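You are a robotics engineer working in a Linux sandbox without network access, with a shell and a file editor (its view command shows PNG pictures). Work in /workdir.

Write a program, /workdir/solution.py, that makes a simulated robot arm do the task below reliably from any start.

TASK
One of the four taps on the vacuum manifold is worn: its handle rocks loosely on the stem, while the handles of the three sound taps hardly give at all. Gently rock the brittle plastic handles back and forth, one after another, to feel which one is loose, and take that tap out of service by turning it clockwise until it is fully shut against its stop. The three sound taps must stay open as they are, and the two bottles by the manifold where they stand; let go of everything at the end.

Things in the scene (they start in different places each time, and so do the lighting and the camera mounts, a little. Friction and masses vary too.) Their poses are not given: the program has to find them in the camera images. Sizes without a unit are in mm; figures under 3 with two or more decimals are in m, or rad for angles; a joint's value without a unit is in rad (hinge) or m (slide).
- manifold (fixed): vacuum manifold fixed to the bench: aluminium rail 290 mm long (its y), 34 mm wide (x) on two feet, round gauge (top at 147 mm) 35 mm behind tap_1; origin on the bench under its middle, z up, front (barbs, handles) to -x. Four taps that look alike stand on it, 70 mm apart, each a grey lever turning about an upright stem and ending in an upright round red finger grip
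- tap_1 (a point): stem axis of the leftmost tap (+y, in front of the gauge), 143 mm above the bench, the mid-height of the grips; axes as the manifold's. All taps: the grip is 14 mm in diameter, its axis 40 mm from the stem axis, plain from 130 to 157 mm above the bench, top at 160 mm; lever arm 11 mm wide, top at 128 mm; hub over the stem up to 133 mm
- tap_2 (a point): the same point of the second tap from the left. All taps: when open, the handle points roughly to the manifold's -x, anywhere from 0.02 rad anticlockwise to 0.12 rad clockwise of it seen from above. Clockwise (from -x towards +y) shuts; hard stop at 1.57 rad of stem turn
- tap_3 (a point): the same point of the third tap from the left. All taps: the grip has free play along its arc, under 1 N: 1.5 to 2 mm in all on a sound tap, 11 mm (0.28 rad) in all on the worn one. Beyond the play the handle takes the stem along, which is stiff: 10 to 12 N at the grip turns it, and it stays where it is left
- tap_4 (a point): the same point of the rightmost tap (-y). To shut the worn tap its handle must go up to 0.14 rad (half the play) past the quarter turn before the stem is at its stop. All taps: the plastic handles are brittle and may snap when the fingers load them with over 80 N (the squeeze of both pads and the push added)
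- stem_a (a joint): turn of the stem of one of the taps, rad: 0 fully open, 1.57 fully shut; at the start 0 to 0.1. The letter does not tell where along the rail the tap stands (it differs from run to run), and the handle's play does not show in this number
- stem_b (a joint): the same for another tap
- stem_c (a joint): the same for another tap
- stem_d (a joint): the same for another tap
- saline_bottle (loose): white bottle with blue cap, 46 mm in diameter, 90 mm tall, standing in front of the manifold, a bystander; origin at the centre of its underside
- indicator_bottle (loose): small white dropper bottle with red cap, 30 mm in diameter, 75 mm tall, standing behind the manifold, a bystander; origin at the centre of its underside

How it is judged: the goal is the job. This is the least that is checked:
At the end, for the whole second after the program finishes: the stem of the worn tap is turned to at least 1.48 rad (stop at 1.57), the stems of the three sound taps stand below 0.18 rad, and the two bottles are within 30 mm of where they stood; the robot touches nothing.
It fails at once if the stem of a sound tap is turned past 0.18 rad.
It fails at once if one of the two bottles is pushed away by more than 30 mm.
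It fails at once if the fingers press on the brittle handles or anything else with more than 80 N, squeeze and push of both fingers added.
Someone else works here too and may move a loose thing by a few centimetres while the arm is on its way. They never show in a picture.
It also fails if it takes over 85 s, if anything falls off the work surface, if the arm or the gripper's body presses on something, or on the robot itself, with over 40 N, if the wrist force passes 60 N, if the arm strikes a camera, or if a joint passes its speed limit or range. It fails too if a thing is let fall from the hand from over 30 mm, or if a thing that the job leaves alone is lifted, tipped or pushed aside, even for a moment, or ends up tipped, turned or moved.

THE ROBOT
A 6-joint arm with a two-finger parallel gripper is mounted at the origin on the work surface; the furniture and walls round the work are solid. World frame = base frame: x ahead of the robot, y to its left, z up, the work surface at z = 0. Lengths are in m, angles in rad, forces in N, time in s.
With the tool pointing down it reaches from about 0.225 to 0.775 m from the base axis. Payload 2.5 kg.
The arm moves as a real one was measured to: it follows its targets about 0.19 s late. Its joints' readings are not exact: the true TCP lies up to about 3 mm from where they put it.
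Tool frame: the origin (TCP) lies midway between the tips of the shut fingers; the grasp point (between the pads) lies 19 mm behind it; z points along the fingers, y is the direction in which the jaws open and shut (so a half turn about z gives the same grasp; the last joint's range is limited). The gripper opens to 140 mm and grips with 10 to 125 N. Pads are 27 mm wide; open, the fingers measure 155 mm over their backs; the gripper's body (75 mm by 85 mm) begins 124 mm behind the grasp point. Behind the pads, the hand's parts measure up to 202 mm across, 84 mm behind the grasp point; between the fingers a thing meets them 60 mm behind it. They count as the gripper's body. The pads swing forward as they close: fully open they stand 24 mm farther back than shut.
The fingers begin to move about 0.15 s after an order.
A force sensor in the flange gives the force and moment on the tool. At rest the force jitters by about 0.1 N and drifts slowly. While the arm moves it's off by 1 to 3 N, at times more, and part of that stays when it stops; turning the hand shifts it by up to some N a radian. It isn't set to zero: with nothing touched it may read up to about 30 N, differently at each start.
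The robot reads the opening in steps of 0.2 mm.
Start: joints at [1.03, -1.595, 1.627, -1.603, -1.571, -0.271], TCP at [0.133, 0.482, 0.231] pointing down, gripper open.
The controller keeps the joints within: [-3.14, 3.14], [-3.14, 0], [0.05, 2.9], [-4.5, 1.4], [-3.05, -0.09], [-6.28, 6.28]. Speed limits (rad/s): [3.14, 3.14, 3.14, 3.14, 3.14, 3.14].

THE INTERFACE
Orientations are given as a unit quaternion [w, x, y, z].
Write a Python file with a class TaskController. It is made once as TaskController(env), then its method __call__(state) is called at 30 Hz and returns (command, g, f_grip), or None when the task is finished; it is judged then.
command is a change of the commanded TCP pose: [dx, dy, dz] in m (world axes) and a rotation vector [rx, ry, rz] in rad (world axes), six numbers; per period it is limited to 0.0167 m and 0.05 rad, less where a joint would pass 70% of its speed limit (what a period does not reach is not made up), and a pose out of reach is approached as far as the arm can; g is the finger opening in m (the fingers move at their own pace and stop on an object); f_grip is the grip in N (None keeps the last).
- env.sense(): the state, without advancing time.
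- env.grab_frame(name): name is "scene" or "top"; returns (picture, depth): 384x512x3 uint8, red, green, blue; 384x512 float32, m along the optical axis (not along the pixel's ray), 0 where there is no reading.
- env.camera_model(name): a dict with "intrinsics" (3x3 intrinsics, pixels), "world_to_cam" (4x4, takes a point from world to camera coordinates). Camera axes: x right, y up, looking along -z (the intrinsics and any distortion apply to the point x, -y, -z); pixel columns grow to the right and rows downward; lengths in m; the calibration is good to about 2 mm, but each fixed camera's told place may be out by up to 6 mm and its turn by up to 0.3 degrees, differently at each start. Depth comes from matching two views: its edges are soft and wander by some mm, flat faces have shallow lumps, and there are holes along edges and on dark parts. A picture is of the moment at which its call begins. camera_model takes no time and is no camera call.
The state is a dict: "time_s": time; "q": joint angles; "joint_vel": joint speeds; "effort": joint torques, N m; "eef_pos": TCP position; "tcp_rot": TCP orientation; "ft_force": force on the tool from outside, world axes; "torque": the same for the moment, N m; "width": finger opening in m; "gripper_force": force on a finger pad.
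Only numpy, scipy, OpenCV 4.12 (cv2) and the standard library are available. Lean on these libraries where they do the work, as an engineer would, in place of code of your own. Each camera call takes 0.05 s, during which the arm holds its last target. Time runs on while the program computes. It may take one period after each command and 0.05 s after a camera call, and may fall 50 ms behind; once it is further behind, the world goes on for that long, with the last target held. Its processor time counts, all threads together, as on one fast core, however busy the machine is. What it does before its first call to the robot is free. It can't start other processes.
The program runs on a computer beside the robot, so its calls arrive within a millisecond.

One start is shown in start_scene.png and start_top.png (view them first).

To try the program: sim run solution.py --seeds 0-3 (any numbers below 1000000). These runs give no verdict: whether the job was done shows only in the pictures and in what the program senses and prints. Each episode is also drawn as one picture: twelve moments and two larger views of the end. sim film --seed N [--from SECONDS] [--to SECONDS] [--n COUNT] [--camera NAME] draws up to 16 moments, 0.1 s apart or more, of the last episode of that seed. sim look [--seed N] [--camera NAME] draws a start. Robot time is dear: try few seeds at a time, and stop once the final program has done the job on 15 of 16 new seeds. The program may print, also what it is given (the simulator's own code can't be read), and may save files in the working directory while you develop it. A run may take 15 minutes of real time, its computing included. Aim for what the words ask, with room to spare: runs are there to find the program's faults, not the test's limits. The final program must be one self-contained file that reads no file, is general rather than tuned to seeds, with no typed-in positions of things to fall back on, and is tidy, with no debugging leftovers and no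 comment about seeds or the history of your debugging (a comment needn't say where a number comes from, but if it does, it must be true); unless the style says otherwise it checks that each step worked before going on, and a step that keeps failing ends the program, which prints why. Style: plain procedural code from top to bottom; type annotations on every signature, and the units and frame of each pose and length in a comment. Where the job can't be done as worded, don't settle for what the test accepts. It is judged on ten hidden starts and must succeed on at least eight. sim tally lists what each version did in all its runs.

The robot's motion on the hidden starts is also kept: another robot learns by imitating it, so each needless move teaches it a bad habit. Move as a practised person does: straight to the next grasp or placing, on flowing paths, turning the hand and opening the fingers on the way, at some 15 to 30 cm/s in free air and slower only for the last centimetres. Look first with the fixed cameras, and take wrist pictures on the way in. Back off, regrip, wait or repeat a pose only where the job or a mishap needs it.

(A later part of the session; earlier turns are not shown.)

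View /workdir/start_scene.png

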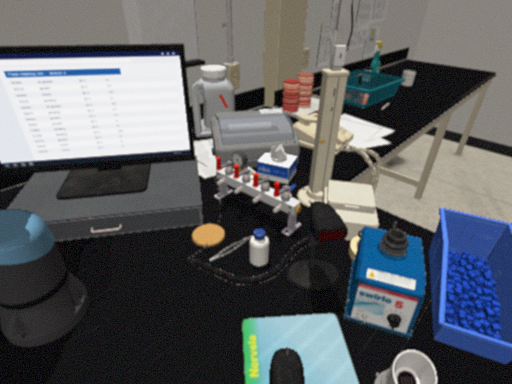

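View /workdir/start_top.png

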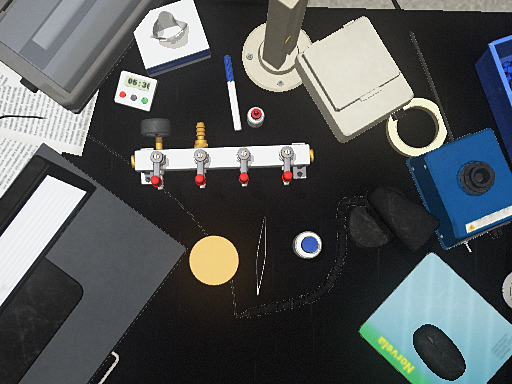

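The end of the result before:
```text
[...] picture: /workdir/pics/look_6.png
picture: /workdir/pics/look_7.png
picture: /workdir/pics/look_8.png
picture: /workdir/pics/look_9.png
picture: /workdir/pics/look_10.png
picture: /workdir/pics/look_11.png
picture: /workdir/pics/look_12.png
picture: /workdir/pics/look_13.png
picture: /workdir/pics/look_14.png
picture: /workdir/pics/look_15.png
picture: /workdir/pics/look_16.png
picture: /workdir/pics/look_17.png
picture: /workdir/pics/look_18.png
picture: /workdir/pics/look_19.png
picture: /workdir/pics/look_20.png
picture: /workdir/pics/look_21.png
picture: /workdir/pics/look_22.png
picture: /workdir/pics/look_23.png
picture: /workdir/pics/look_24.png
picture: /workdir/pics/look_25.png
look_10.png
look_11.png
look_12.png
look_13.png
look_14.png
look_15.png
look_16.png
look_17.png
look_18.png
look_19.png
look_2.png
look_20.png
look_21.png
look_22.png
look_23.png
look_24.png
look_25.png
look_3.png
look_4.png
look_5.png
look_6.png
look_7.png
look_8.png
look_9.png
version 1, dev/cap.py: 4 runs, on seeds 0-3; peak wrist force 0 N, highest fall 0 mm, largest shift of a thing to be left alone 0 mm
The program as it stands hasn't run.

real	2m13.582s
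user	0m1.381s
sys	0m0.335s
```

```bash
cd /workdir; cat > dev/v3.py <<'E'
import numpy as np, cv2
ims=[cv2.imread(f"pics/look_{i}.png") for i in range(2,26)]
print(ims[0].shape)
ims=[cv2.resize(i,(512,384))[90:290,30:430] for i in ims]
cv2.imwrite("dev/a.png",np.vstack([np.hstack(ims[i:i+4]) for i in range(0,24,4)]))
d=np.load("dev/cap1.npz")
a=cv2.resize(d["top_rgb0"][120:300,0:180,::-1],None,fx=5,fy=5,interpolation=cv2.INTER_CUBIC)
b=cv2.resize(d["scene_rgb0"][70:250,150:330,::-1],None,fx=5,fy=5,interpolation=cv2.INTER_CUBIC)
cv2.imwrite("dev/b.png",(255*(np.hstack([a,b])/255)**0.7).astype(np.uint8))
E
python3 dev/v3.py
```

View /workdir/dev/a.png

View /workdir/dev/b.png

```text
(384, 512, 3)
```

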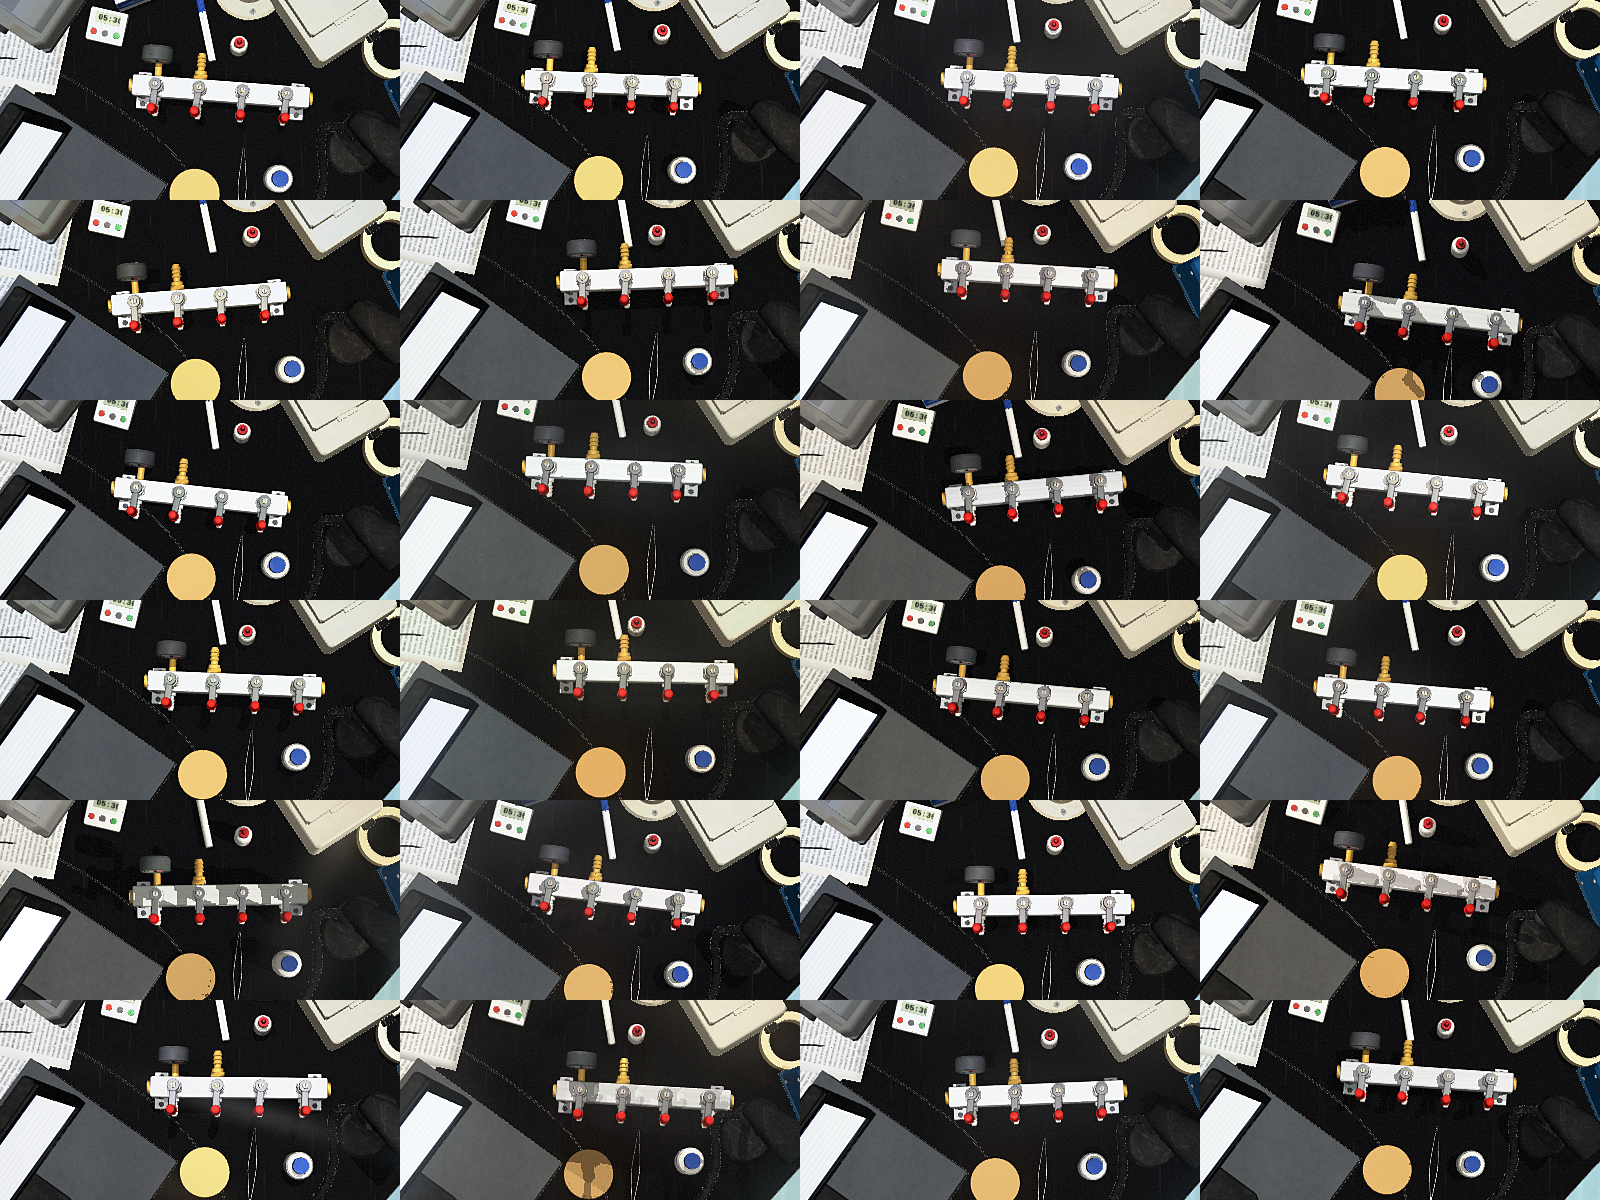

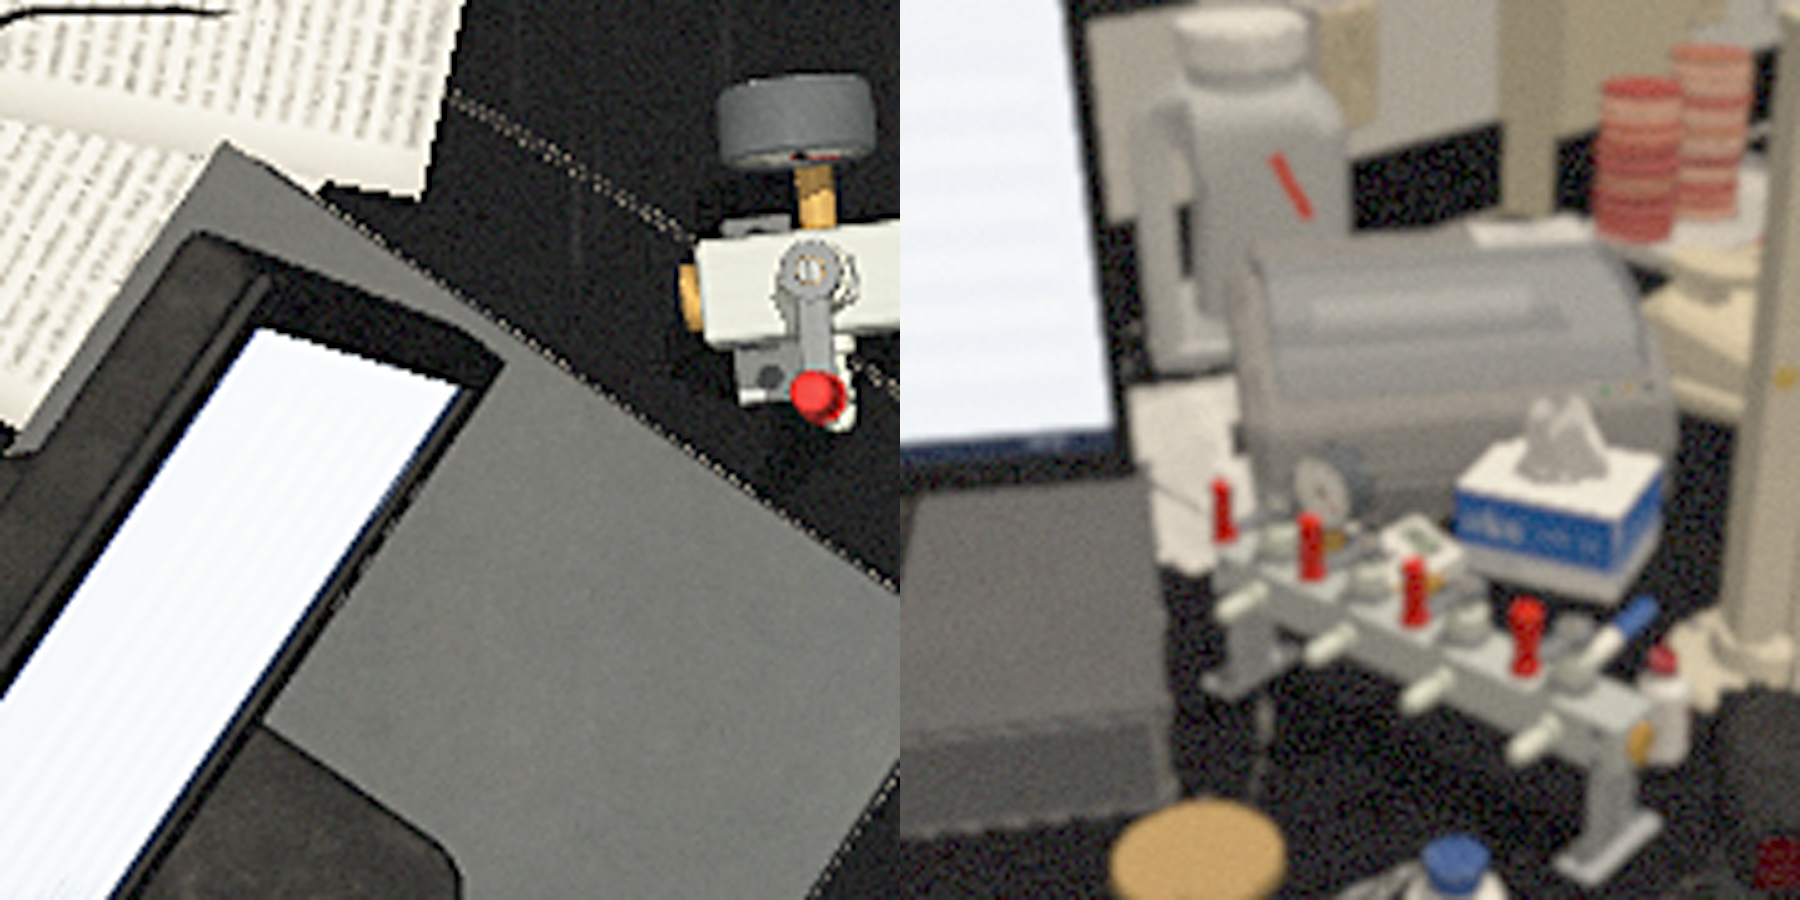

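```bash
cd /workdir; cat > dev/p.py <<'E'
import numpy as np, cv2, itertools, glob
def redness(rgb):
    f=rgb.astype(np.float32); return (f[...,0]-np.maximum(f[...,1],f[...,2]))/(f[...,0]+25)
def onplane(K,W,uv,z):
    Wi=np.linalg.inv(W); r=Wi[:3,:3]@np.array([(uv[0]-K[0,2])/K[0,0],-(uv[1]-K[1,2])/K[1,1],-1]); return Wi[:3,3]+r*(z-Wi[2,3])/r[2]
for f in sorted(glob.glob("dev/cap*.npz")):
    d=np.load(f); print(f)
    for n in("top","scene"):
      for k in range(2):
        m=(redness(d[f"{n}_rgb{k}"])>0.45).astype(np.uint8)
        N,L,S,C=cv2.connectedComponentsWithStats(m)
        o=[(onplane(d[n+"_K"],d[n+"_W"],C[i],0.144),S[i,4]) for i in range(1,N) if S[i,4]>8]
        o.sort(key=lambda a:-a[0][1])
        print(n,[(*(p[:2]*1000).round(1).tolist(),int(a)) for p,a in o if .3<p[0]<.7 and abs(p[1])<.3])
E
python3 dev/p.py
```

```text
dev/cap0.npz
top [(646.9, 100.8, 23), (491.8, -4.0, 86), (484.5, -73.5, 86), (616.2, -117.5, 75), (477.6, -143.7, 86), (470.7, -213.4, 92)]
top [(646.9, 100.8, 23), (491.8, -3.9, 87), (484.5, -73.6, 85), (616.1, -117.5, 76), (477.6, -143.7, 86), (470.8, -213.5, 92)]
scene [(480.4, -6.2, 54), (472.7, -76.5, 50), (468.7, -145.1, 65), (515.2, -200.0, 16), (460.0, -214.9, 67)]
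scene [(479.9, -6.6, 55), (472.8, -76.0, 48), (468.7, -145.1, 65), (514.7, -200.6, 16), (459.9, -214.8, 70)]
dev/cap1.npz
top [(638.5, 105.7, 25), (474.4, 43.8, 97), (480.4, -22.4, 90), (486.5, -93.4, 88), (612.9, -147.8, 81), (492.6, -162.7, 92)]
top [(638.5, 105.7, 25), (474.5, 43.8, 98), (480.4, -22.4, 90), (486.5, -93.5, 87), (612.8, -147.8, 82), (492.6, -162.7, 90)]
scene [(475.9, 29.4, 38), (483.0, -36.0, 62), (488.8, -107.3, 54), (500.0, -171.6, 92), (526.1, -233.1, 22)]
scene [(475.9, 29.4, 38), (483.0, -35.8, 61), (488.8, -107.3, 54), (500.4, -171.4, 93), (526.1, -233.2, 20)]
dev/cap2.npz
top [(646.7, 100.4, 27), (509.5, -7.7, 93), (501.1, -76.9, 88), (623.4, -141.0, 84), (492.6, -147.1, 93), (484.4, -216.4, 98)]
top [(646.7, 100.4, 27), (509.6, -7.7, 94), (501.1, -76.8, 87), (623.5, -141.1, 86), (492.6, -147.1, 93), (484.3, -216.4, 99)]
scene [(509.3, -7.1, 42), (499.2, -77.6, 43), (493.0, -147.6, 59), (483.7, -218.3, 68), (528.7, -225.4, 12)]
scene [(509.6, -6.4, 42), (499.5, -77.6, 43), (492.4, -148.2, 64), (483.9, -217.9, 65), (529.0, -224.9, 17)]
dev/cap3.npz
top [(642.7, 94.6, 25), (467.5, -17.7, 88), (467.8, -88.6, 84), (468.7, -159.8, 88), (615.3, -161.0, 80), (469.3, -229.8, 92)]
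top [(642.7, 94.6, 25), (467.5, -17.7, 88), (467.9, -88.6, 83), (468.6, -159.7, 87), (615.3, -161.0, 80), (469.3, -229.8, 92)]
scene [(459.4, -19.9, 54), (463.2, -87.8, 53), (468.2, -154.7, 66), (465.3, -228.1, 70), (522.2, -232.7, 18)]
scene [(459.4, -19.8, 55), (462.7, -88.2, 54), (467.7, -155.1, 63), (465.3, -228.1, 70), (522.2, -233.1, 19)]
```

```bash
cd /workdir; cat > dev/base.py <<'E'
import itertools
from typing import Any, Generator, Optional
import cv2
import numpy as np
from scipy.spatial.transform import Rotation
DT=1/30
def red_blobs(picture):
    rgb = picture.astype(np.float32)
    redness = (rgb[..., 0] - rgb[..., 1:].max(axis=2)) / (rgb[..., 0] + 25.0)
    _, _, stats, centres = cv2.connectedComponentsWithStats((redness > 0.45).astype(np.uint8))
    area = stats[:, cv2.CC_STAT_AREA]
    return centres[(area > 20) & (area < 250)]
def rays(cam, px):
    k = np.asarray(cam["intrinsics"]); c2w = np.linalg.inv(cam["world_to_cam"])
    loc = np.column_stack([(px[:,0]-k[0,2])/k[0,0], (k[1,2]-px[:,1])/k[1,1], -np.ones(len(px))])
    return c2w[:3,3], loc@c2w[:3,:3].T
def on_plane(cam, px, z):
    o, r = rays(cam, px)
    return (o + r*((z-o[2])/r[:,2])[:,None])[:,:2]
def find_grips(env):
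    pts = on_plane(env.camera_model("top"), red_blobs(env.grab_frame("top")[0]), 0.145)
    pts = pts[np.argsort(-pts[:,1])]
    best=None
    for c in itertools.combinations(range(len(pts)),4):
        g=pts[list(c)]; u=(g[0]-g[3])/np.linalg.norm(g[0]-g[3])
        e=np.abs(g-(g.mean(0)+np.outer([1.5,.5,-.5,-1.5],u)*.07)).max()
        if best is None or e<best[0]: best=(e,g,u)
    _,g,u=best
    s = on_plane(env.camera_model("scene"), red_blobs(env.grab_frame("scene")[0]), 0.144)
    d = np.array([s[np.argmin(np.linalg.norm(s-p,axis=1))]-p for p in g])
    sh=np.median(d,axis=0); print("top",g.round(4).tolist(),"scene-top",(sh*1000).round(1))
    return g+0.4*sh,u
def rounded(points, cuts):
    out=[points[0]]; t=np.linspace(0,1,30)[:,None]
    for a,b,c,k in zip(points,points[1:],points[2:],cuts):
        p=b+(a-b)*k/np.linalg.norm(a-b); q=b+(c-b)*k/np.linalg.norm(c-b)
        out+=list((1-t)**2*p+2*t*(1-t)*b+t*t*q)
    return np.array(out+[points[-1]])
class TaskController:
    def __init__(self, env):
        self.env=env; self.s=env.sense(); self.p=self.s["eef_pos"].copy()
        R=Rotation.from_quat(self.s["tcp_rot"],scalar_first=True).as_matrix()
        self.yaw=np.arctan2(R[1,1],R[0,1]); self.g=.14; self.f=10.; self.log=[]; self.tag=0
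        self.job=self.run()
    def __call__(self,s):
        self.s=s
        self.log.append([s["time_s"],self.tag,*self.p,self.yaw,self.g,*s["eef_pos"],*s["ft_force"],*s["torque"],s["width"],s["gripper_force"],*s["tcp_rot"]])
        r=next(self.job,None)
        if r is None:
            import glob
            np.save(f"/workdir/dev/log{len(glob.glob('/workdir/dev/log*.npy'))}.npy",np.array(self.log))
        return r
    def step(self,p=None,yaw=None):
        p=self.p if p is None else p; yaw=self.yaw if yaw is None else yaw
        c=np.r_[p-self.p,0,0,yaw-self.yaw]; self.p=np.array(p); self.yaw=yaw
        return c,self.g,self.f
    def wait(self,t):
        for _ in range(round(t/DT)): yield self.step()
    def follow(self,path,yaw,v,acc=.6):
        s=np.r_[0,np.cumsum(np.linalg.norm(np.diff(path,axis=0),axis=1))]; y0=self.yaw; x=0; sp=0
        while x<s[-1]:
            sp=min(v,sp+acc*DT,max(.01,np.sqrt(2*.35*(s[-1]-x)))); x=min(s[-1],x+sp*DT)
            yield self.step(np.array([np.interp(x,s,path[:,i]) for i in range(3)]),y0+(yaw-y0)*np.clip(x/s[-1]*2-.5,0,1))
E
cat dev/base.py - > dev/e1.py <<'E'
    def run(self):
        g,u=find_grips(self.env); b=np.array([u[1],-u[0]]); yaw=np.arctan2(b[1],b[0])-.05
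        rad=np.array([np.cos(yaw),np.sin(yaw),0]); tan=np.array([-rad[1],rad[0],0])
        self.g=.044
        yield from self.follow(rounded([self.p,np.r_[self.p[:2],.5],np.r_[g[0],.5],np.r_[g[0],.139]],[.12,.12]),yaw,.28)
        off=np.zeros(3)
        for i in range(4):
            self.tag=10*i+1
            if i: yield from self.follow(np.array([self.p,np.r_[g[i],.139]+off]),yaw,.15)
            yield from self.wait(.7)
            f0=self.s["ft_force"].copy(); F=lambda:self.s["ft_force"]-f0
            self.tag+=1; self.g=0.0
            yield from self.wait(1.0)
            self.tag+=1
            for k in range(150):
                f=F()@rad
                if abs(f)<1.5 and self.s["width"]<.016 and k>10: break
                yield self.step(self.p+rad*np.clip(f*.0003,-.004,.004)*DT)
            yield from self.wait(.4)
            off=rad*((self.p-np.r_[g[i],.139])@rad); print("off",off@rad,"w",self.s["width"],F())
            p0=self.p.copy(); c=p0+.04*rad; a=0
            for sg in(-1,1):
                self.tag+=1
                while sg*a<.1 and -sg*(F()@tan)<4:
                    a+=sg*[.002,.003,.003,.004][i]/.04*DT
                    yield self.step(c-.04*np.cos(a)*rad+.04*np.sin(a)*tan,yaw-a)
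                yield from self.wait(.4); print(i,sg,a,F()@tan,F()@rad)
            self.tag+=1
            yield from self.follow(np.array([self.p,p0]),yaw,.01)
            yield from self.wait(.3)
            self.g=.034
            yield from self.wait(.6)
        yield from self.follow(np.array([self.p,self.p+[0,0,.06]]),yaw,.15)
E
sim run dev/e1.py --seeds 1
cat > dev/plot.py <<'E'
import numpy as np, cv2, sys
L=np.load(sys.argv[1]); t0,t1=(float(sys.argv[2]),float(sys.argv[3])) if len(sys.argv)>2 else (0,99)
L=L[(L[:,0]>=t0)&(L[:,0]<=t1)]; t=L[:,0]; W=1700;H=230
def panel(name,ys):
    im=np.full((H,W,3),255,np.uint8); lo=min(y.min() for y in ys); hi=max(y.max() for y in ys)+1e-9
    X=(t-t[0])/(t[-1]-t[0])*(W-70)+60; Y=lambda y:H-12-(y-lo)/(hi-lo)*(H-30)
    st=10**np.floor(np.log10((hi-lo)/2)); st*=1 if (hi-lo)/st<9 else 2
    for v in np.arange(np.ceil(lo/st)*st,hi,st): cv2.line(im,(55,int(Y(v))),(W,int(Y(v))),(220,)*3); cv2.putText(im,f"{v:.4g}",(0,int(Y(v))+4),0,.4,(0,0,0))
    for s in np.arange(np.ceil(t[0]),t[-1]): x=int(np.interp(s,t,X)); cv2.line(im,(x,0),(x,H),(220,)*3); cv2.putText(im,f"{s:.0f}",(x,H-2),0,.4,(0,0,0))
    for i in np.nonzero(np.diff(L[:,1]))[0]: cv2.line(im,(int(X[i]),0),(int(X[i]),15),(0,0,0)); 
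    for y,c in zip(ys,[(0,0,220),(0,150,0),(220,0,0),(0,0,0)]): cv2.polylines(im,[np.c_[X,Y(y)].astype(np.int32)],False,c,1,cv2.LINE_AA)
    cv2.putText(im,name,(70,28),0,.5,(0,0,0)); return im
cv2.imwrite("dev/a.png",np.vstack([panel("F xyz",list((L[:,10:13]-L[0,10:13]).T)),panel("M",list((L[:,13:16]-L[0,13:16]).T)),panel("x cmd/meas",[L[:,2]*1e3,L[:,7]*1e3]),panel("y cmd/meas",[L[:,3]*1e3,L[:,8]*1e3]),panel("g,width,padF",[L[:,6]*1e3,L[:,16]*1e3,L[:,17]])]))
E
python3 dev/plot.py dev/log0.npy 4.5 99
```

View /workdir/dev/a.png

```text
seed 1: ran (38.73 s)
  peaks (forces smoothed over 0.04 s; joint_speed as a share of its limit): {'wrist_N': 22.21, 'joint_speed': 0.32}
  printed:
    top [[0.4744, 0.0437], [0.4803, -0.0225], [0.4865, -0.0934], [0.4926, -0.1626]] scene-top [  2.5 -13.7]
    off 0.002372286073076917 w 0.012852 [-0.09622259  0.76814874  0.42210356]
    0 -1 -0.05166666666666663 5.084595243875344 0.6529707718077233
    0 1 0.05499999999999996 -5.564977147614034 0.5835913180109955
    off 0.002749838171611399 w 0.012474 [0.45177697 0.29137798 0.35901464]
    1 -1 -0.10000000000000005 0.3469076310815983 -0.4437343281856011
    1 1 0.10000000000000006 -2.215476007982013 1.9325588570721648
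    off 0.002968299574550573 w 0.012474 [0.75039382 0.30901378 0.34892423]
    2 -1 -0.07500000000000002 5.9353376879878805 -0.7723720150421792
    2 1 0.04000000000000001 -6.408321158479804 1.621742915852882
    off 0.0031274394969740267 w 0.012474 [0.605586   0.25757919 0.00120389]
    3 -1 -0.07333333333333332 6.7403432394909615 -1.4317964749591072
    3 1 0.05000000000000001 -6.948983224097096 1.804406269467215
seed 1 drawn, picture: /workdir/pics/film_5_1.png
1 run
```

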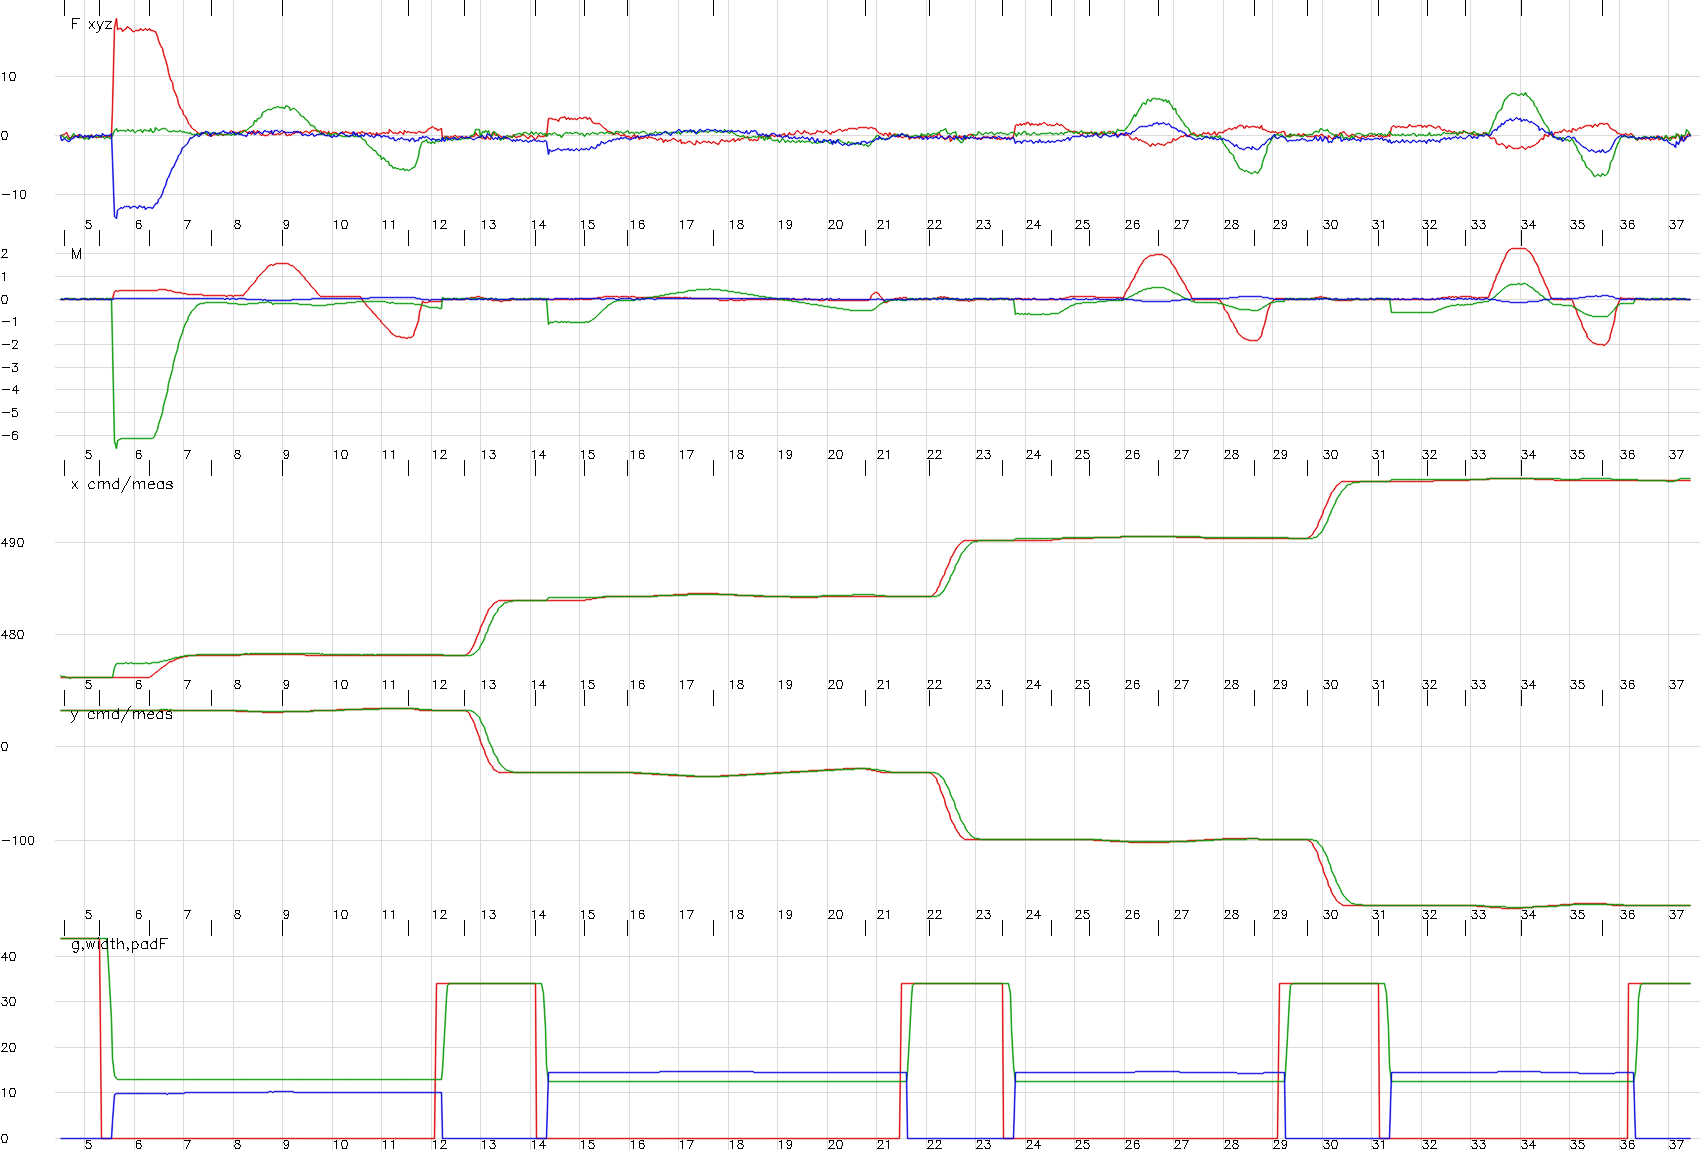

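View /workdir/pics/film_5_1.png

```bash
cd /workdir; python3 -c "
import numpy as np
np.set_printoptions(precision=3,suppress=True,linewidth=200)
L=np.load('dev/log0.npy'); t=L[:,0]
z=L[(t>5.1)&(t<5.4)][:,10:16].mean(0); print('sd',L[(t>5.1)&(t<5.4)][:,10:16].std(0))
for r in L[(t>4.2)&(t<7.5)][::2]: print(r[:2],(r[7:10]-r[2:5])*1e3,r[10:16]-z,r[16]*1e3,r[17])
print()
for r in L[(t>31)&(t<36.5)][::3]: print(r[:2],r[3]*1e3,r[8]*1e3,r[10:16]-z,r[16]*1e3,r[17])
print(L[0,10:16]-z)
"
```

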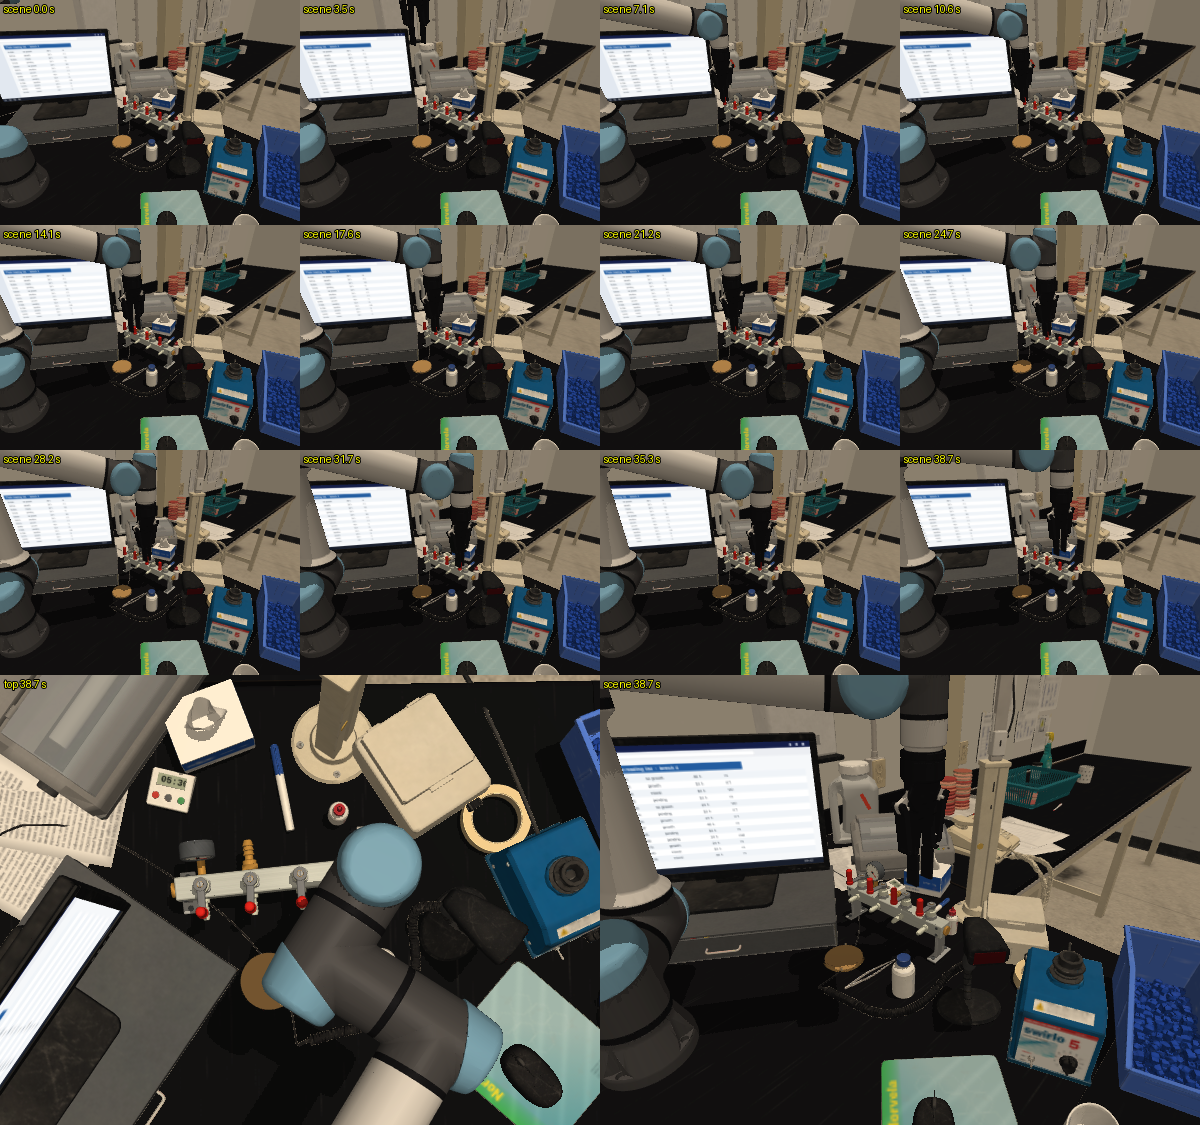

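```text
sd [0.151 0.124 0.194 0.003 0.003 0.005]
[4.233 0.   ] [ 0.743 -0.15  34.37 ] [ 0.301 -0.77  -1.051 -0.011 -0.003 -0.007] 44.037 0.0
[4.3 0. ] [ 0.604 -0.123 30.058] [ 0.268  0.048 -0.78  -0.004  0.01   0.   ] 44.037 0.0
[4.367 0.   ] [ 0.468 -0.094 25.678] [ 0.365 -0.508  0.375 -0.001  0.002  0.01 ] 44.037 0.0
[4.433 0.   ] [ 0.337 -0.077 21.227] [ 0.007 -0.479 -0.455 -0.009  0.002  0.007] 44.037 0.0
[4.5 0. ] [ 0.211 -0.041 16.738] [ 0.223  0.159  0.048 -0.006 -0.007 -0.006] 44.037 0.0
[4.567 0.   ] [ 0.106 -0.019 12.054] [ 0.396  0.053 -0.71  -0.007 -0.004 -0.014] 44.037 0.0
[4.633 1.   ] [ 0.017 -0.005  7.011] [ 0.697  0.024 -0.812 -0.008  0.01   0.006] 44.037 0.0
[4.7 1. ] [-0.053  0.008  3.732] [-0.218 -0.518 -0.997 -0.005  0.011 -0.002] 44.037 0.0
[4.767 1.   ] [-0.021  0.007  1.954] [-0.005  0.427 -0.543 -0.001  0.002 -0.003] 44.037 0.0
[4.833 1.   ] [-0.044  0.008  0.974] [-0.024  0.028 -0.094 -0.007 -0.003  0.001] 44.037 0.0
[4.9 1. ] [-0.028  0.003  0.487] [-0.142 -0.121  0.207 -0.003 -0.004 -0.011] 44.037 0.0
[4.967 1.   ] [-0.014  0.001  0.244] [-0.198 -0.278 -0.277  0.007  0.009 -0.004] 44.037 0.0
[5.033 1.   ] [-0.011  0.005  0.122] [-0.002 -0.171 -0.091 -0.004  0.004 -0.001] 44.037 0.0
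[5.1 1. ] [-0.005  0.004  0.061] [-0.052  0.169 -0.513  0.003  0.007 -0.003] 44.037 0.0
[5.167 1.   ] [-0.005 -0.006  0.025] [-0.123 -0.052 -0.256 -0.006  0.005 -0.007] 44.037 0.0
[5.233 1.   ] [-0.     0.003  0.014] [-0.086  0.043  0.208  0.005 -0.005 -0.006] 44.037 0.0
[5.3 1. ] [-0.007 -0.006  0.004] [ 0.1   -0.277 -0.04   0.004 -0.001  0.001] 44.037 0.0
[5.367 2.   ] [-0.004 -0.001  0.005] [ 0.115  0.008  0.329  0.002 -0.001  0.006] 44.037 0.0
[5.433 2.   ] [-0.005 -0.    -0.005] [ 0.221 -0.222  0.105  0.005  0.01  -0.001] 44.037 0.0
[5.5 2. ] [-0.001 -0.001 -0.004] [ 0.105 -0.289 -0.038  0.002  0.004 -0.002] 34.02 0.0
[5.567 2.   ] [0.012 0.    0.005] [ 4.991  0.094 -4.108  0.018 -2.036 -0.001] 17.577 3.709232546716521
[5.633 2.   ] [1.501 0.139 0.247] [ 19.993   1.266 -13.859   0.374  -6.565   0.022] 13.041 9.808416220604954
[5.7 2. ] [1.563 0.133 0.18 ] [ 18.302   0.921 -12.336   0.37   -6.181   0.028] 12.852 9.703534126456361
[5.767 2.   ] [1.564 0.133 0.167] [ 17.686   1.064 -12.226   0.377  -6.134   0.02 ] 12.852 9.702967934135813
[5.833 2.   ] [1.569 0.138 0.172] [ 18.      0.83  -11.991   0.366  -6.145   0.025] 12.852 9.703599610074889
[5.9 2. ] [1.565 0.133 0.166] [ 18.143   0.99  -11.958   0.374  -6.147   0.024] 12.852 9.703916542930529
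[5.967 2.   ] [1.565 0.133 0.171] [ 17.802   1.172 -11.997   0.374  -6.143   0.026] 12.852 9.705061710847076
[6.033 2.   ] [1.565 0.129 0.171] [ 17.887   0.72  -11.934   0.37   -6.137   0.024] 12.852 9.705326740513556
[6.1 2. ] [1.564 0.135 0.166] [ 17.867   1.015 -11.723   0.366  -6.138   0.022] 12.852 9.705860002432019
[6.167 2.   ] [1.561 0.13  0.17 ] [ 17.912   0.656 -12.159   0.362  -6.142   0.014] 12.852 9.705625338829122
[6.233 2.   ] [1.569 0.132 0.167] [ 18.277   1.003 -12.356   0.358  -6.138   0.022] 12.852 9.706325435545295
[6.3 2. ] [1.565 0.139 0.171] [ 18.183   0.817 -12.104   0.375  -6.138   0.025] 12.852 9.706244612170849
[6.367 3.   ] [1.303 0.123 0.171] [ 17.864   0.644 -12.207   0.368  -6.129   0.03 ] 12.852 9.700977956817951
[6.433 3.   ] [1.072 0.13  0.163] [ 17.747   1.416 -11.406   0.372  -5.934   0.022] 12.852 9.700384450843558
[6.5 3. ] [0.869 0.14  0.161] [ 16.224   0.956 -10.743   0.404  -5.53    0.03 ] 12.852 9.69753828831017
[6.567 3.   ] [0.687 0.141 0.141] [14.791  1.318 -9.685  0.433 -4.99   0.026] 12.852 9.69377505214652
[6.633 3.   ] [0.513 0.128 0.133] [12.962  1.247 -8.426  0.419 -4.374  0.021] 12.852 9.689446918055182
[6.7 3. ] [0.363 0.115 0.123] [10.872  0.877 -7.001  0.377 -3.738  0.022] 12.852 9.688866175274597
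[6.767 3.   ] [0.263 0.101 0.114] [ 9.074  0.773 -5.439  0.346 -3.098  0.013] 12.852 9.70966937878984
[6.833 3.   ] [0.169 0.096 0.096] [ 7.2    0.743 -4.5    0.304 -2.48   0.022] 12.852 9.752727937813006
[6.9 3. ] [0.113 0.077 0.083] [ 5.525  0.775 -3.33   0.275 -1.942  0.02 ] 12.852 9.805904768581968
[6.967 3.   ] [0.083 0.067 0.084] [ 4.45   0.669 -1.962  0.247 -1.483  0.01 ] 12.852 9.860590844764374
[7.033 3.   ] [0.06  0.067 0.082] [ 3.462  0.671 -1.634  0.237 -1.091  0.027] 12.852 9.91386613684881
[7.1 3. ] [0.038 0.065 0.077] [ 2.291  0.421 -0.992  0.206 -0.785  0.014] 12.852 9.96073000342733
[7.167 3.   ] [0.034 0.063 0.071] [ 1.56   0.341 -0.437  0.201 -0.549  0.012] 12.852 9.99959937260428
[7.233 3.   ] [0.059 0.058 0.068] [ 1.071  0.324  0.002  0.194 -0.369  0.006] 12.852 10.029963002898512
[7.3 3. ] [0.078 0.063 0.067] [ 0.539  0.393 -0.106  0.186 -0.252  0.013] 12.852 10.049558458661068
[7.367 3.   ] [0.091 0.052 0.074] [ 0.316  0.445  0.459  0.18  -0.2    0.015] 12.852 10.059368745694997
[7.433 3.   ] [0.091 0.053 0.067] [ 0.681  0.578  0.693  0.172 -0.163  0.019] 12.852 10.064274484485765

[31.033 31.   ] -167.99269069842657 -167.969446270884 [ 0.066  0.279 -0.616 -0.008 -0.01  -0.001] 34.02 0.0
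[31.133 31.   ] -167.99269069842657 -167.9807074822699 [ 0.107  0.55  -0.451 -0.006  0.005  0.007] 34.02 0.0
[31.233 32.   ] -167.99269069842657 -167.9926241812511 [-0.176  0.224 -0.769 -0.003  0.001  0.004] 34.02 0.0
[31.333 32.   ] -167.99269069842657 -167.9954328838864 [ 0.171  0.524 -1.095 -0.011  0.005  0.   ] 24.192 0.0
[31.433 32.   ] -167.99269069842657 -167.98581716803886 [ 1.908  0.136 -0.996 -0.005 -0.573 -0.007] 12.474 14.35104937111646
[31.533 32.   ] -167.99269069842657 -167.98313874416013 [ 1.776  0.367 -0.913 -0.016 -0.579  0.003] 12.474 14.352785017358656
[31.633 32.   ] -167.99269069842657 -167.98070273558017 [ 1.796  0.481 -0.679 -0.017 -0.585  0.004] 12.474 14.352733246596472
[31.733 32.   ] -167.99269069842657 -167.98130876803745 [ 1.553  0.337 -0.794 -0.013 -0.589  0.001] 12.474 14.352884774571066
[31.833 32.   ] -167.99269069842657 -167.98374463826417 [ 1.713  0.529 -0.771 -0.018 -0.58   0.01 ] 12.474 14.352791824107953
[31.933 32.   ] -167.99269069842657 -167.98130876803745 [ 1.971  0.185 -0.955 -0.003 -0.577  0.004] 12.474 14.352707229340922
[32.033 32.   ] -167.99269069842657 -167.97733670244426 [ 1.614  0.249 -0.996 -0.015 -0.58   0.009] 12.474 14.352813094974408
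[32.133 32.   ] -167.99269069842657 -167.9874280201512 [ 1.881  0.188 -0.797 -0.012 -0.589  0.003] 12.474 14.35275173824266
[32.233 33.   ] -167.99071296377846 -167.97291220053594 [ 1.742  0.095 -0.588 -0.011 -0.578  0.007] 12.474 14.352765157309477
[32.333 33.   ] -167.9890565029893 -167.96483428861035 [ 1.672  0.259 -0.823  0.008 -0.513  0.009] 12.474 14.363748652149297
[32.433 33.   ] -167.98742228402514 -167.9592691326213 [ 1.126  0.552 -0.65   0.049 -0.426  0.004] 12.474 14.378786413990383
[32.533 33.   ] -167.98664374631124 -167.947135931296 [ 0.927  0.504 -0.463  0.09  -0.338  0.008] 12.474 14.39337992765104
[32.633 33.   ] -167.98664374631124 -167.93534737428965 [ 0.795  0.398 -0.323  0.093 -0.288 -0.001] 12.474 14.398043887085805
[32.733 33.   ] -167.98664374631124 -167.9487781156163 [ 0.616  0.227 -0.519  0.091 -0.262  0.003] 12.474 14.401764160757011
[32.833 33.   ] -167.98664374631124 -167.95275023613257 [ 0.615  0.681 -0.481  0.099 -0.258  0.008] 12.474 14.402746092528105
[32.933 34.   ] -168.1198720991652 -167.94991359640673 [ 0.734  0.482 -0.129  0.101 -0.246  0.   ] 12.474 14.402861285689141
[33.033 34.   ] -168.51944102850302 -168.0545393935429 [ 0.697  0.329 -0.436  0.08  -0.236 -0.01 ] 12.474 14.405478313674394
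[33.133 34.   ] -168.91880468899592 -168.2756675574537 [ 0.527  0.085 -0.393  0.045 -0.173 -0.009] 12.474 14.411129586842435
[33.233 34.   ] -169.31792314461066 -168.61109351445705 [ 0.23   0.368 -0.03   0.052 -0.145 -0.003] 12.474 14.41571122411915
[33.333 34.   ] -169.71675648383427 -168.99062300001432 [ 0.269  0.409  0.219  0.061 -0.118  0.007] 12.474 14.421770852750342
[33.433 34.   ] -170.1152648236652 -169.2744787523452 [-0.255  1.884  0.685  0.502  0.02  -0.028] 12.474 14.467855380771653
[33.533 34.   ] -170.5134083136016 -169.47221675009206 [-1.212  3.752  0.905  1.022  0.208 -0.053] 12.474 14.528397816015968
[33.633 34.   ] -170.91114713962614 -169.6800046548211 [-1.187  4.566  2.114  1.538  0.388 -0.093] 12.474 14.589905633189773
[33.733 34.   ] -170.91114713962614 -169.8611595973665 [-1.899  6.408  2.484  2.015  0.561 -0.118] 12.474 14.649591968773166
[33.833 34.   ] -170.91114713962614 -169.94813364856793 [-1.822  7.253  2.621  2.251  0.657 -0.131] 12.474 14.678003373846877
[33.933 34.   ] -170.91114713962614 -170.01157436041532 [-2.017  7.12   3.017  2.238  0.651 -0.142] 12.474 14.67518768782611
[34.033 34.   ] -170.91114713962614 -170.04985787548642 [-1.58   7.231  2.343  2.228  0.655 -0.137] 12.474 14.67477691170643
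[34.133 35.   ] -170.5134083136016 -170.0181179375295 [-1.909  6.881  2.774  2.191  0.64  -0.138] 12.474 14.670833333220799
[34.233 35.   ] -170.1152648236652 -169.88909635860782 [-1.617  6.068  2.376  1.972  0.499 -0.128] 12.474 14.63382004367304
[34.333 35.   ] -169.71675648383427 -169.7321190536917 [-1.2    4.881  1.677  1.547  0.338 -0.09 ] 12.474 14.58104260267965
[34.433 35.   ] -169.31792314461066 -169.54839389878225 [-0.367  3.22   1.147  1.053  0.16  -0.055] 12.474 14.52306089652211
[34.533 35.   ] -168.91880468899592 -169.35605505720176 [ 0.205  1.857  0.503  0.541 -0.024 -0.021] 12.474 14.465359517998877
[34.633 35.   ] -168.51944102850302 -169.16098636260196 [ 0.204  0.318  0.651  0.035 -0.192  0.008] 12.474 14.409016543049802
[34.733 35.   ] -168.1198720991652 -168.85021989871467 [ 0.724 -0.165 -0.489 -0.017 -0.228  0.03 ] 12.474 14.398437110867235
[34.833 35.   ] -167.72013785754245 -168.44657837391583 [ 0.769 -0.457 -0.494 -0.015 -0.257  0.004] 12.474 14.395266159190214
[34.933 35.   ] -167.3202782767258 -168.0495651415346 [ 0.863 -0.74  -0.38  -0.016 -0.284  0.005] 12.474 14.390667274183215
[35.033 35.   ] -166.92033334234014 -167.64966417128733 [ 0.722 -0.6   -0.548 -0.017 -0.294  0.011] 12.474 14.386497638142828
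[35.133 35.   ] -166.52034304854556 -167.36561774397194 [ 1.089 -1.746 -1.015 -0.493 -0.424  0.024] 12.474 14.343469581042996
[35.233 35.   ] -166.12034739403816 -167.16964119852224 [ 1.466 -3.218 -1.588 -1.023 -0.544  0.08 ] 12.474 14.291594476321734
[35.333 35.   ] -165.9870212314417 -166.97480131681849 [ 1.831 -5.281 -2.084 -1.535 -0.676  0.101] 12.474 14.243694938340923
[35.433 35.   ] -165.9870212314417 -166.8654072611513 [ 1.814 -5.933 -2.363 -1.849 -0.735  0.127] 12.474 14.214335768501769
[35.533 35.   ] -165.9870212314417 -166.8035436531927 [ 2.107 -6.831 -2.838 -1.977 -0.765  0.141] 12.474 14.204758097130252
[35.633 35.   ] -165.9870212314417 -166.78813490400518 [ 2.171 -6.773 -2.882 -2.01  -0.775  0.133] 12.474 14.202268157241633
[35.733 36.   ] -166.65363150613192 -166.7963634227362 [ 2.183 -6.513 -2.903 -2.009 -0.774  0.141] 12.474 14.200895038720773
[35.833 36.   ] -167.6535469181672 -167.00866941752554 [ 1.436 -4.485 -2.361 -1.541 -0.624  0.108] 12.474 14.240537111872982
[35.933 36.   ] -167.98664374631124 -167.3741630831614 [ 1.067 -2.179 -0.666 -0.582 -0.371  0.046] 12.474 14.339438177106297
[36.033 36.   ] -167.98664374631124 -167.6372622240415 [ 0.446 -0.185 -0.046  0.052 -0.205 -0.005] 12.474 14.414238832432602
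[36.133 36.   ] -167.98664374631124 -167.85150190760203 [ 0.529 -0.066  0.019  0.023 -0.213 -0.008] 12.474 14.407117632163136
[36.233 36.   ] -167.98664374631124 -167.93331470663136 [ 0.609 -0.157 -0.179  0.024 -0.21  -0.003] 12.474 14.406047150878294
[36.333 36.   ] -167.98664374631124 -167.9627750447736 [-0.292 -0.499 -0.395 -0.019  0.006  0.009] 14.742 0.0
[36.433 36.   ] -167.98664374631124 -167.9769426293154 [-0.288 -0.28  -0.446  0.     0.003  0.005] 33.642 0.0
[-1.286 -1.465 -0.653 -0.003  0.055 -0.059]
```

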